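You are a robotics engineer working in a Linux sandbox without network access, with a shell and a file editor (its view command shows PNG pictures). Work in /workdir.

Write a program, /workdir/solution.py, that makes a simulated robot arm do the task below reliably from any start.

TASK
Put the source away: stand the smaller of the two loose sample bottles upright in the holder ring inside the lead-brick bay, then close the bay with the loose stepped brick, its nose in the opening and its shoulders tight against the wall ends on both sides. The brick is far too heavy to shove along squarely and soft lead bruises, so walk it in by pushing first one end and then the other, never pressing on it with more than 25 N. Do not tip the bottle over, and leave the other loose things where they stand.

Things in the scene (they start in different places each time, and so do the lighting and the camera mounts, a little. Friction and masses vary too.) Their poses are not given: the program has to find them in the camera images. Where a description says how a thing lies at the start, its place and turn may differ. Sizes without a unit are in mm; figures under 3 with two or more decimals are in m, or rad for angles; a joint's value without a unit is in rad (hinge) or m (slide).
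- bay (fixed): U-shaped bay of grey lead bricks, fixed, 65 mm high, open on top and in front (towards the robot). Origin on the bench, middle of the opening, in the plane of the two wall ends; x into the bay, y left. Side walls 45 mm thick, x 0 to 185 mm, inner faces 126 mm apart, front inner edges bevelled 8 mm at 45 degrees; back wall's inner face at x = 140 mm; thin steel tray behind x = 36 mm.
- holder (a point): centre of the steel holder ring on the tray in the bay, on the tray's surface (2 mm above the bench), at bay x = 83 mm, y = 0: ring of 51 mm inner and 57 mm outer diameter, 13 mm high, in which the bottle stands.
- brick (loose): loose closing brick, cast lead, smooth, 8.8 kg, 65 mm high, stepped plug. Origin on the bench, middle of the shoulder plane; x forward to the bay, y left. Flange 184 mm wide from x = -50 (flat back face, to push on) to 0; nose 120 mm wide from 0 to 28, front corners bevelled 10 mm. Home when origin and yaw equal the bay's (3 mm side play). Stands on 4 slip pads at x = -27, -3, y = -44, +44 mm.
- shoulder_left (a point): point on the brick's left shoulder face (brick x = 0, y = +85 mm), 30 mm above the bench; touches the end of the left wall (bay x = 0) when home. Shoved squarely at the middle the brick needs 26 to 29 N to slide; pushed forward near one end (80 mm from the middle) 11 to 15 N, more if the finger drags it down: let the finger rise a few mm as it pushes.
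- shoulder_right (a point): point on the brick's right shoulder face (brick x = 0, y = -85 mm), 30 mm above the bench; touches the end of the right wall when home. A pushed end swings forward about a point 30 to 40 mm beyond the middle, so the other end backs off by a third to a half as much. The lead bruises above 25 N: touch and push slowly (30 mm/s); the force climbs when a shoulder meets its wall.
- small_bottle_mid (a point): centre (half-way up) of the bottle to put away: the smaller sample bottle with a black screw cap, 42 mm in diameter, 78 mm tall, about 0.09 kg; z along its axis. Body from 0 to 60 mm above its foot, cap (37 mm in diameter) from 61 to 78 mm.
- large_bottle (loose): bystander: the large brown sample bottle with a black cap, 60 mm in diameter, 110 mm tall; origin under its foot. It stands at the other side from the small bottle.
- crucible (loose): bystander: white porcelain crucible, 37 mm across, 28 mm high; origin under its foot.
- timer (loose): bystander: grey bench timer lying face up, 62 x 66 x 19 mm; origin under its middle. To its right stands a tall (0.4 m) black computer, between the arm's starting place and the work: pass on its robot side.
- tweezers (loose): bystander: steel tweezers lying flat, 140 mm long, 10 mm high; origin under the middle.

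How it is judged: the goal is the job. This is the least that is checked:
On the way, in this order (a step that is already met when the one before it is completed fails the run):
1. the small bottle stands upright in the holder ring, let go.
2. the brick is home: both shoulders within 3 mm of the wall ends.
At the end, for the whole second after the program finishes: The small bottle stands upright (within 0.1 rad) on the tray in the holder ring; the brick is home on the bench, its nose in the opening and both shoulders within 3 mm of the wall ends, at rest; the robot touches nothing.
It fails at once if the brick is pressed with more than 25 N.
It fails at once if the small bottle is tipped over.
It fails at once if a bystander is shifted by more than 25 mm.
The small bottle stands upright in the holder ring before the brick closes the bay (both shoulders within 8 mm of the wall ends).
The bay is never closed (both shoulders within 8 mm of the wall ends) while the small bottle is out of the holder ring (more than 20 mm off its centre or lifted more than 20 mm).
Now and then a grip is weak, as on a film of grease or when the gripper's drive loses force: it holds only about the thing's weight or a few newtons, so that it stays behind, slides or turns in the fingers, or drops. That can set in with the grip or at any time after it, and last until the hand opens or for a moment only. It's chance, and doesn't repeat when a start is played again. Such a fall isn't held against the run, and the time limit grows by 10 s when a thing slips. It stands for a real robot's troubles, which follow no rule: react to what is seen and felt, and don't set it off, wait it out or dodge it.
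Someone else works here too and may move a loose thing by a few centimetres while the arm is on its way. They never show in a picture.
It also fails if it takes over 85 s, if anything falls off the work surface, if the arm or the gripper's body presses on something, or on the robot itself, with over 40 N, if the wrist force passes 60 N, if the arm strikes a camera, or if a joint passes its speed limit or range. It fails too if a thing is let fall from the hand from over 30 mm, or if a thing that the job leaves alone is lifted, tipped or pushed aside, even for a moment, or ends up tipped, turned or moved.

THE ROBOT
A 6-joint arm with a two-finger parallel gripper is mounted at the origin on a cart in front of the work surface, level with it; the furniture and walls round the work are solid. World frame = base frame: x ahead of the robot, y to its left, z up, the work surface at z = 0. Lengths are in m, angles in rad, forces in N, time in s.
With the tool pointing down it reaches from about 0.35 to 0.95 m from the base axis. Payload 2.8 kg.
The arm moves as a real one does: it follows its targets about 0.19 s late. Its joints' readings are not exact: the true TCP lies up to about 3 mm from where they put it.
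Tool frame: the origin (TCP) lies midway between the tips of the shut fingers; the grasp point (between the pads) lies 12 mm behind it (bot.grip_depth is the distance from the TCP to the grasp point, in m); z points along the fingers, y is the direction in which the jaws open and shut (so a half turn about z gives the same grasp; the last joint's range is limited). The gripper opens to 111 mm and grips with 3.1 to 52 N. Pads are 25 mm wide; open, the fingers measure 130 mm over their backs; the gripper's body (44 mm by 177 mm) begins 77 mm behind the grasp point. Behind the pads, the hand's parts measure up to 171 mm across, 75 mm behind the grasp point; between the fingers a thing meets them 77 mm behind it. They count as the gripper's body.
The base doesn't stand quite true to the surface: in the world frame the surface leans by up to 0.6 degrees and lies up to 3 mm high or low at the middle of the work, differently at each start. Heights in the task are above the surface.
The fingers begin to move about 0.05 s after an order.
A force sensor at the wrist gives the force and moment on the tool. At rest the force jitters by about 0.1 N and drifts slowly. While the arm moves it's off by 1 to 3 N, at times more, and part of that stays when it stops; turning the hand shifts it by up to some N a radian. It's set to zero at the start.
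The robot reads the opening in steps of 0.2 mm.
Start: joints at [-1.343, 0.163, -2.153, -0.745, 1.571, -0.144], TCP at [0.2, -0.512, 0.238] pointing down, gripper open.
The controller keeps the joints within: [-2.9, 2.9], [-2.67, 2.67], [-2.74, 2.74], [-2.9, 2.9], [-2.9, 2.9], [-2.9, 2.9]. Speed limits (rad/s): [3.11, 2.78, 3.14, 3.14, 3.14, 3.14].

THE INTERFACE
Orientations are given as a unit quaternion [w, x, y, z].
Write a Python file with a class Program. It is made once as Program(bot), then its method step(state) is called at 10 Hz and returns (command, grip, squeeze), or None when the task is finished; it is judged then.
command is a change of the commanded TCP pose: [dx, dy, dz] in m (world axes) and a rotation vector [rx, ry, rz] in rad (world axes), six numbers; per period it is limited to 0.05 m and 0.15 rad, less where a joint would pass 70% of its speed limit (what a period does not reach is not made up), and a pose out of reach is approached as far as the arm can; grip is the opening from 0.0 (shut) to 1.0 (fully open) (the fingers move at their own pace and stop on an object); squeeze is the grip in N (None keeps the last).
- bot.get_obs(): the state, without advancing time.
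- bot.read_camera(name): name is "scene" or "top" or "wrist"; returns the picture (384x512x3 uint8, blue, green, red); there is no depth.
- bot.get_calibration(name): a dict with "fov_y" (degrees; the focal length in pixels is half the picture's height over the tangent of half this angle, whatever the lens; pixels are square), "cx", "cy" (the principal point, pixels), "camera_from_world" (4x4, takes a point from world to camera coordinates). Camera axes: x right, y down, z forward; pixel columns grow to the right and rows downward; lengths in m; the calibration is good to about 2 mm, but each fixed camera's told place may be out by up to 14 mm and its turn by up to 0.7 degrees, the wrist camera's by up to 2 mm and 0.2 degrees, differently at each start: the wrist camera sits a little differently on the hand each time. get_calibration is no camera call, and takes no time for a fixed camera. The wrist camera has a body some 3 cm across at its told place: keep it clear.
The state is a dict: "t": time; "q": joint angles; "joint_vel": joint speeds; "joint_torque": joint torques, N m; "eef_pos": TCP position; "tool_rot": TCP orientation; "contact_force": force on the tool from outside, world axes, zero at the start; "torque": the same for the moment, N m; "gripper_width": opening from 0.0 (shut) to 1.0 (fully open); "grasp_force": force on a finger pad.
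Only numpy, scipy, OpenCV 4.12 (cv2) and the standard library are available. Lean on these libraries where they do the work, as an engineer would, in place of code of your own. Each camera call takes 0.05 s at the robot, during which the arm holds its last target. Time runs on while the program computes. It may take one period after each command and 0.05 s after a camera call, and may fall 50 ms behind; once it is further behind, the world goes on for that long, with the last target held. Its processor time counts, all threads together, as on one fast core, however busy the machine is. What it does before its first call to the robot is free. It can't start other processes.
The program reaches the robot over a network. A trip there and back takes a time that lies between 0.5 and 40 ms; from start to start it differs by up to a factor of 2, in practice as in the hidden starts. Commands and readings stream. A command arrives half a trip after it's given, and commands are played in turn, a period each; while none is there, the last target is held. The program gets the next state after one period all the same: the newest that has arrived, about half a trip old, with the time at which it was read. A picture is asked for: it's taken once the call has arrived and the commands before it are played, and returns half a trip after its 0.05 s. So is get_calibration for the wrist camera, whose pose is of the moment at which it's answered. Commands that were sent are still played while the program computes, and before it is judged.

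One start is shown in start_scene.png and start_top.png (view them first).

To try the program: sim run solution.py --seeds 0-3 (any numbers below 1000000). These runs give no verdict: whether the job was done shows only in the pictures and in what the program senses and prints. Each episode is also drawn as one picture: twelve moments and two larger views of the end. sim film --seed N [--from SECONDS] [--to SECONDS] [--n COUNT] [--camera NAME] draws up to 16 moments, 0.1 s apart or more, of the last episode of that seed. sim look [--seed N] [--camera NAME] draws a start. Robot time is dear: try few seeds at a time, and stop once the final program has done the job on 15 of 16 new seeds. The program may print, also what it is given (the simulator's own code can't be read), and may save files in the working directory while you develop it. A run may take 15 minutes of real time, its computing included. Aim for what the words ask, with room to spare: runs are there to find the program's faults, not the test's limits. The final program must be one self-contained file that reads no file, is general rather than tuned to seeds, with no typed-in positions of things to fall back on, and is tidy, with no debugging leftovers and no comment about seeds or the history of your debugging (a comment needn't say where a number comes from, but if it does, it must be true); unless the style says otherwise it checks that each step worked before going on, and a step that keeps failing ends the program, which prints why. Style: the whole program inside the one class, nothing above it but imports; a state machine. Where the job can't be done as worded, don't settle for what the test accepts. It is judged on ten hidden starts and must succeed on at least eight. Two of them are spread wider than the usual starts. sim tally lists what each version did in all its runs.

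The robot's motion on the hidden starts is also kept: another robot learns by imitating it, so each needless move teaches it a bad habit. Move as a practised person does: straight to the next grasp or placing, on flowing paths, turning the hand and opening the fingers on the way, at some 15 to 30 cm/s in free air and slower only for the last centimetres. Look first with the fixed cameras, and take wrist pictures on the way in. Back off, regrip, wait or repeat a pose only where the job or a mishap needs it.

View /workdir/start_scene.png

View /workdir/start_top.png

```bash
cd /workdir; ls -la; sim --help; sim run --help; sim look --help; sim film --help; nproc; python3 -c "import sys,scipy,numpy;print(sys.version,scipy.__version__,numpy.__version__)"; pip list 2>/dev/null
```

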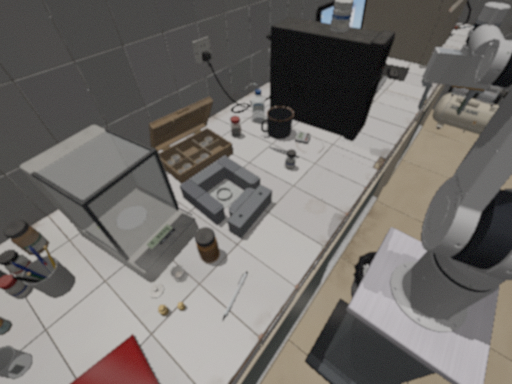

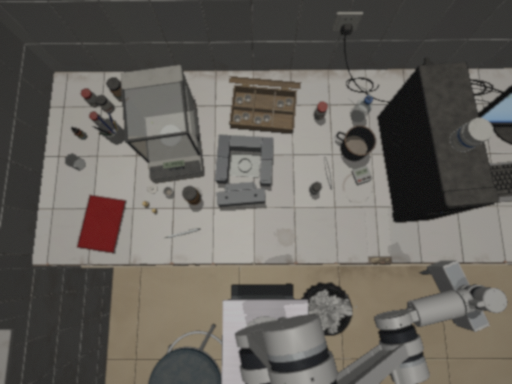

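```text
total 528
drwxr-xr-x  3 agent agent   4096 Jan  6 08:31 .
drwxr-xr-x 23 root  root    4096 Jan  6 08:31 ..
drwxr-xr-x  2 agent agent   4096 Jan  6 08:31 pics
-rw-r--r--  1 agent agent 304783 Jan  1  1970 start_scene.png
-rw-r--r--  1 agent agent 218684 Jan  1  1970 start_top.png
usage: sim [-h] {run,look,film,tally} ...

positional arguments:
  {run,look,film,tally}

options:
  -h, --help            show this help message and exit
usage: sim run [-h] [--seeds SEEDS] [--film] program

positional arguments:
  program

options:
  -h, --help     show this help message and exit
  --seeds SEEDS
  --film
usage: sim look [-h] [--seed SEED] [--camera CAMERA]

options:
  -h, --help       show this help message and exit
  --seed SEED
  --camera CAMERA
usage: sim film [-h] [--seed SEED] [--from START] [--to STOP] [--n N]
                [--camera CAMERA]

options:
  -h, --help       show this help message and exit
  --seed SEED
  --from START
  --to STOP
  --n N
  --camera CAMERA
4
3.13.15 (main, Aug  5 2026, 12:25:43) [GCC 15.3.0] 1.16.1 2.3.5
```

```bash
cd /workdir; for s in 0 1 2 3 4 5; do sim look --seed $s --camera top; done; sim look --seed 0 --camera wrist; sim look --seed 0; ls -la pics; sim tally
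```

```text
picture: /workdir/pics/look_1.png
picture: /workdir/pics/look_2.png
picture: /workdir/pics/look_3.png
picture: /workdir/pics/look_4.png
picture: /workdir/pics/look_5.png
picture: /workdir/pics/look_6.png
picture: /workdir/pics/look_7.png
picture: /workdir/pics/look_8.png
total 1876
drwxr-xr-x 2 agent agent   4096 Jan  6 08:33 .
drwxr-xr-x 3 agent agent   4096 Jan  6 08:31 ..
-rw-r--r-- 1 agent agent 213377 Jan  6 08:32 look_1.png
-rw-r--r-- 1 agent agent 218158 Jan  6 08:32 look_2.png
-rw-r--r-- 1 agent agent 222815 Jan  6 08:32 look_3.png
-rw-r--r-- 1 agent agent 218471 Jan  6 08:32 look_4.png
-rw-r--r-- 1 agent agent 224850 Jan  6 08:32 look_5.png
-rw-r--r-- 1 agent agent 225911 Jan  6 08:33 look_6.png
-rw-r--r-- 1 agent agent 275883 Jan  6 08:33 look_7.png
-rw-r--r-- 1 agent agent 291545 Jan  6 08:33 look_8.png
no runs yet
```

```bash
cd /workdir; python3 -c "
import cv2,numpy as np
ims=[cv2.imread(f'pics/look_{i}.png') for i in range(1,7)]
print(ims[0].shape)
c=[cv2.resize(i[60:280,120:420],None,fx=2,fy=2,interpolation=cv2.INTER_CUBIC) for i in ims]
cv2.imwrite('m.png',np.vstack([np.hstack(c[:3]),np.hstack(c[3:])]))
"
```

View /workdir/m.png

View /workdir/pics/look_7.png

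```text
(384, 512, 3)
```

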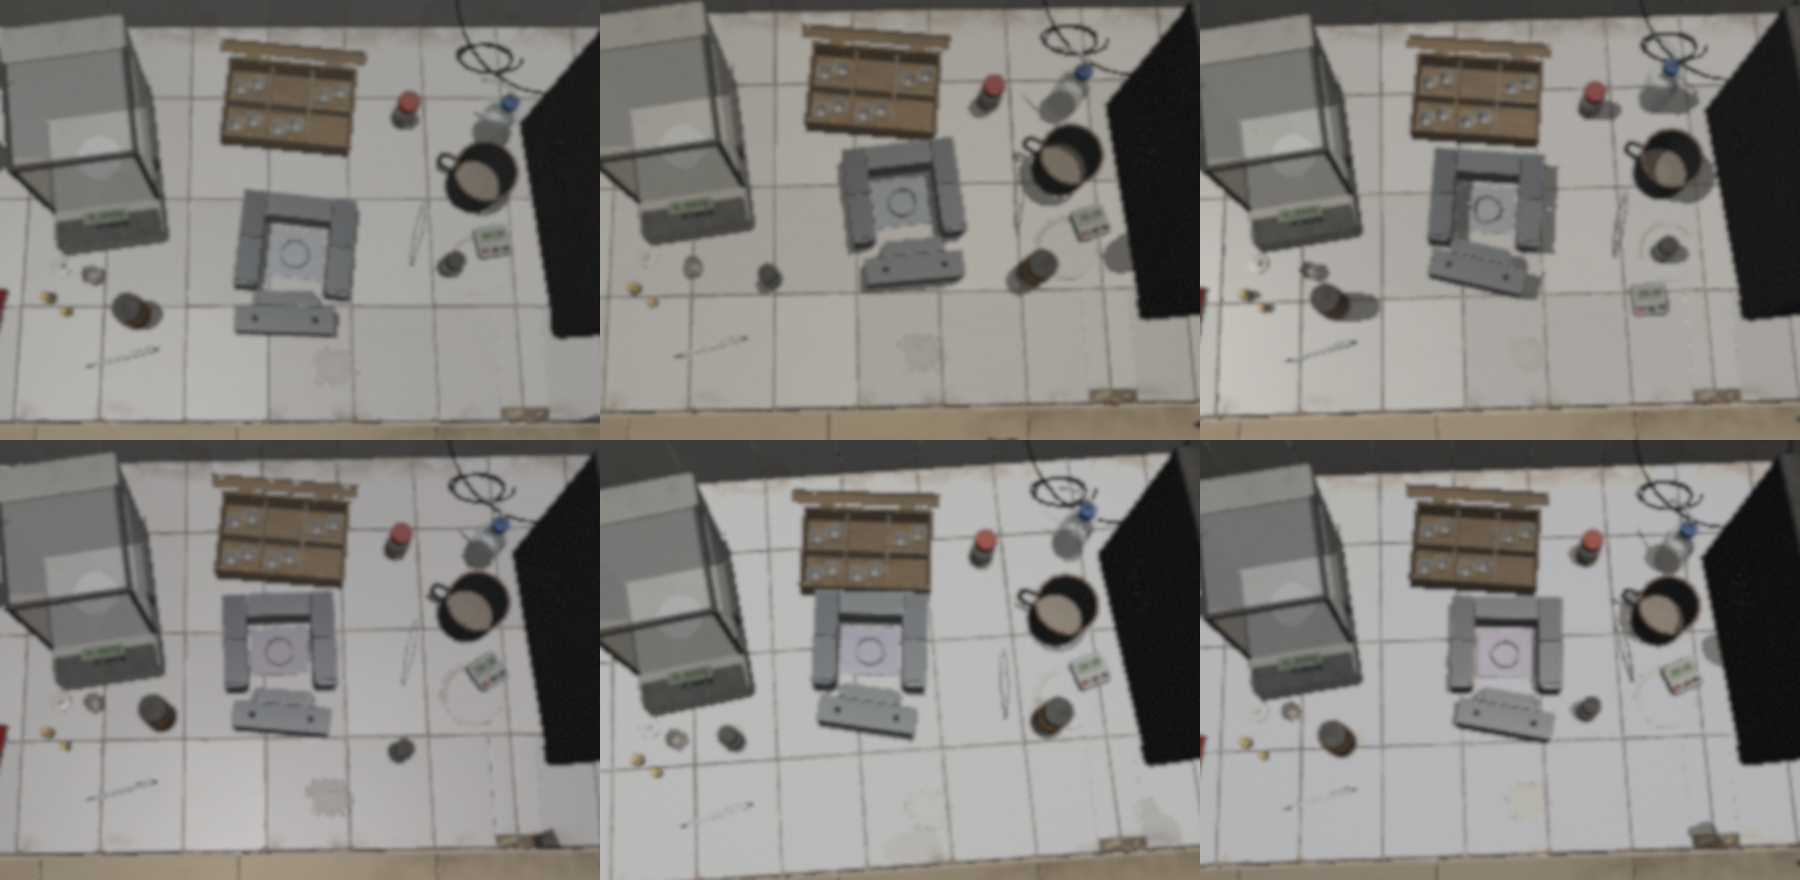

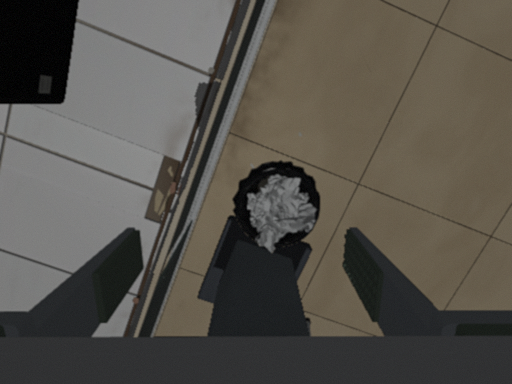

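```bash
cd /workdir; mkdir -p d; cat > probe0.py <<'E'
import numpy as np, cv2, pickle, time, os
class Program:
    def __init__(s,bot):
        s.bot=bot
        d={}
        for n in ('top','scene','wrist'):
            d[n]=(bot.read_camera(n),bot.get_calibration(n))
        d['obs']=bot.get_obs()
        k=len([f for f in os.listdir('/workdir/d') if f.startswith('p0_')])
        pickle.dump(d,open(f'/workdir/d/p0_{time.time():.2f}.pkl','wb'))
        np.set_printoptions(precision=4,suppress=True)
        for n in ('top','scene','wrist'): print(n,d[n][1], np.linalg.inv(d[n][1]['camera_from_world']))
        print(d['obs'],bot.grip_depth,[a for a in dir(bot) if a[0]!='_'])
    def step(s,st): return None
E
time sim run probe0.py --seeds 0; ls d
```

```text
seed 0: ran (1.53 s)
  peaks (forces smoothed over 0.04 s; joint_speed as a share of its limit): {'wrist_N': 0.02, 'joint_speed': 0.0}
  printed:
    top {'fov_y': 57.16403702521164, 'cx': 253.29006143839308, 'cy': 192.58168878529952, 'camera_from_world': array([[-0.0102, -0.9999, -0.0052,  0.0482],
           [-0.9797,  0.011 , -0.2002,  0.5749],
           [ 0.2002,  0.003 , -0.9797,  1.267 ],
           [ 0.    ,  0.    ,  0.    ,  1.    ]])} [[-0.0102 -0.9797  0.2002  0.31  ]
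     [-0.9999  0.011   0.003   0.038 ]
     [-0.0052 -0.2002 -0.9797  1.3567]
     [ 0.      0.      0.      1.    ]]
    scene {'fov_y': 73.62470754207766, 'cx': 256.15352919734124, 'cy': 189.91851623350948, 'camera_from_world': array([[-0.8012, -0.598 , -0.021 ,  0.4354],
           [-0.4381,  0.6102, -0.6601,  0.266 ],
           [ 0.4076, -0.5197, -0.7509,  0.6971],
           [ 0.    ,  0.    ,  0.    ,  1.    ]])} [[-0.8012 -0.4381  0.4076  0.1813]
     [-0.598   0.6102 -0.5197  0.4604]
     [-0.021  -0.6601 -0.7509  0.7082]
     [ 0.      0.      0.      1.    ]]
    wrist {'fov_y': 61.99700213730273, 'cx': 254.86670423076612, 'cy': 192.77528285513026, 'camera_from_world': array([[-0.9315, -0.3637, -0.0002, -0.0081],
           [-0.3503,  0.8972,  0.269 ,  0.4946],
           [-0.0976,  0.2506, -0.9632,  0.553 ],
           [ 0.    ,  0.    ,  0.    ,  1.    ]])} [[-0.9315 -0.3503 -0.0976  0.2197]
     [-0.3637  0.8972  0.2506 -0.5853]
     [-0.0002  0.269  -0.9632  0.3996]
     [ 0.      0.      0.      1.    ]]
    {'t': 0.225, 'q': array([-1.3434,  0.1631, -2.1539, -0.7445,  1.5708, -0.1444]), 'joint_vel': array([ 0.0017, -0.0006,  0.0018, -0.002 , -0.0034, -0.0007]), 'joint_torque': array([ -0.0606, -22.7156,  23.748 ,  -4.3606,   0.0065,  -0.0062]), 'eef_pos': array([ 0.1997, -0.512 ,  0.2378]), 'tool_rot': array([-0.0006,  0.8256, -0.5642, -0.0006]), 'contact_force': array([ 0.2114,  0.0574, -0.138 ]), 'torque': array([ 0.0005,  0.0133, -0.0022]), 'grasp_force': 0.0, 'gripper_width': 0.9998377793799567} 0.0115 ['PlanningError', 'get_calibration', 'get_obs', 'grip_depth', 'read_camera']
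1 run
p0_1799224405.57.pkl

real	0m5.006s
user	0m0.035s
sys	0m0.000s
```

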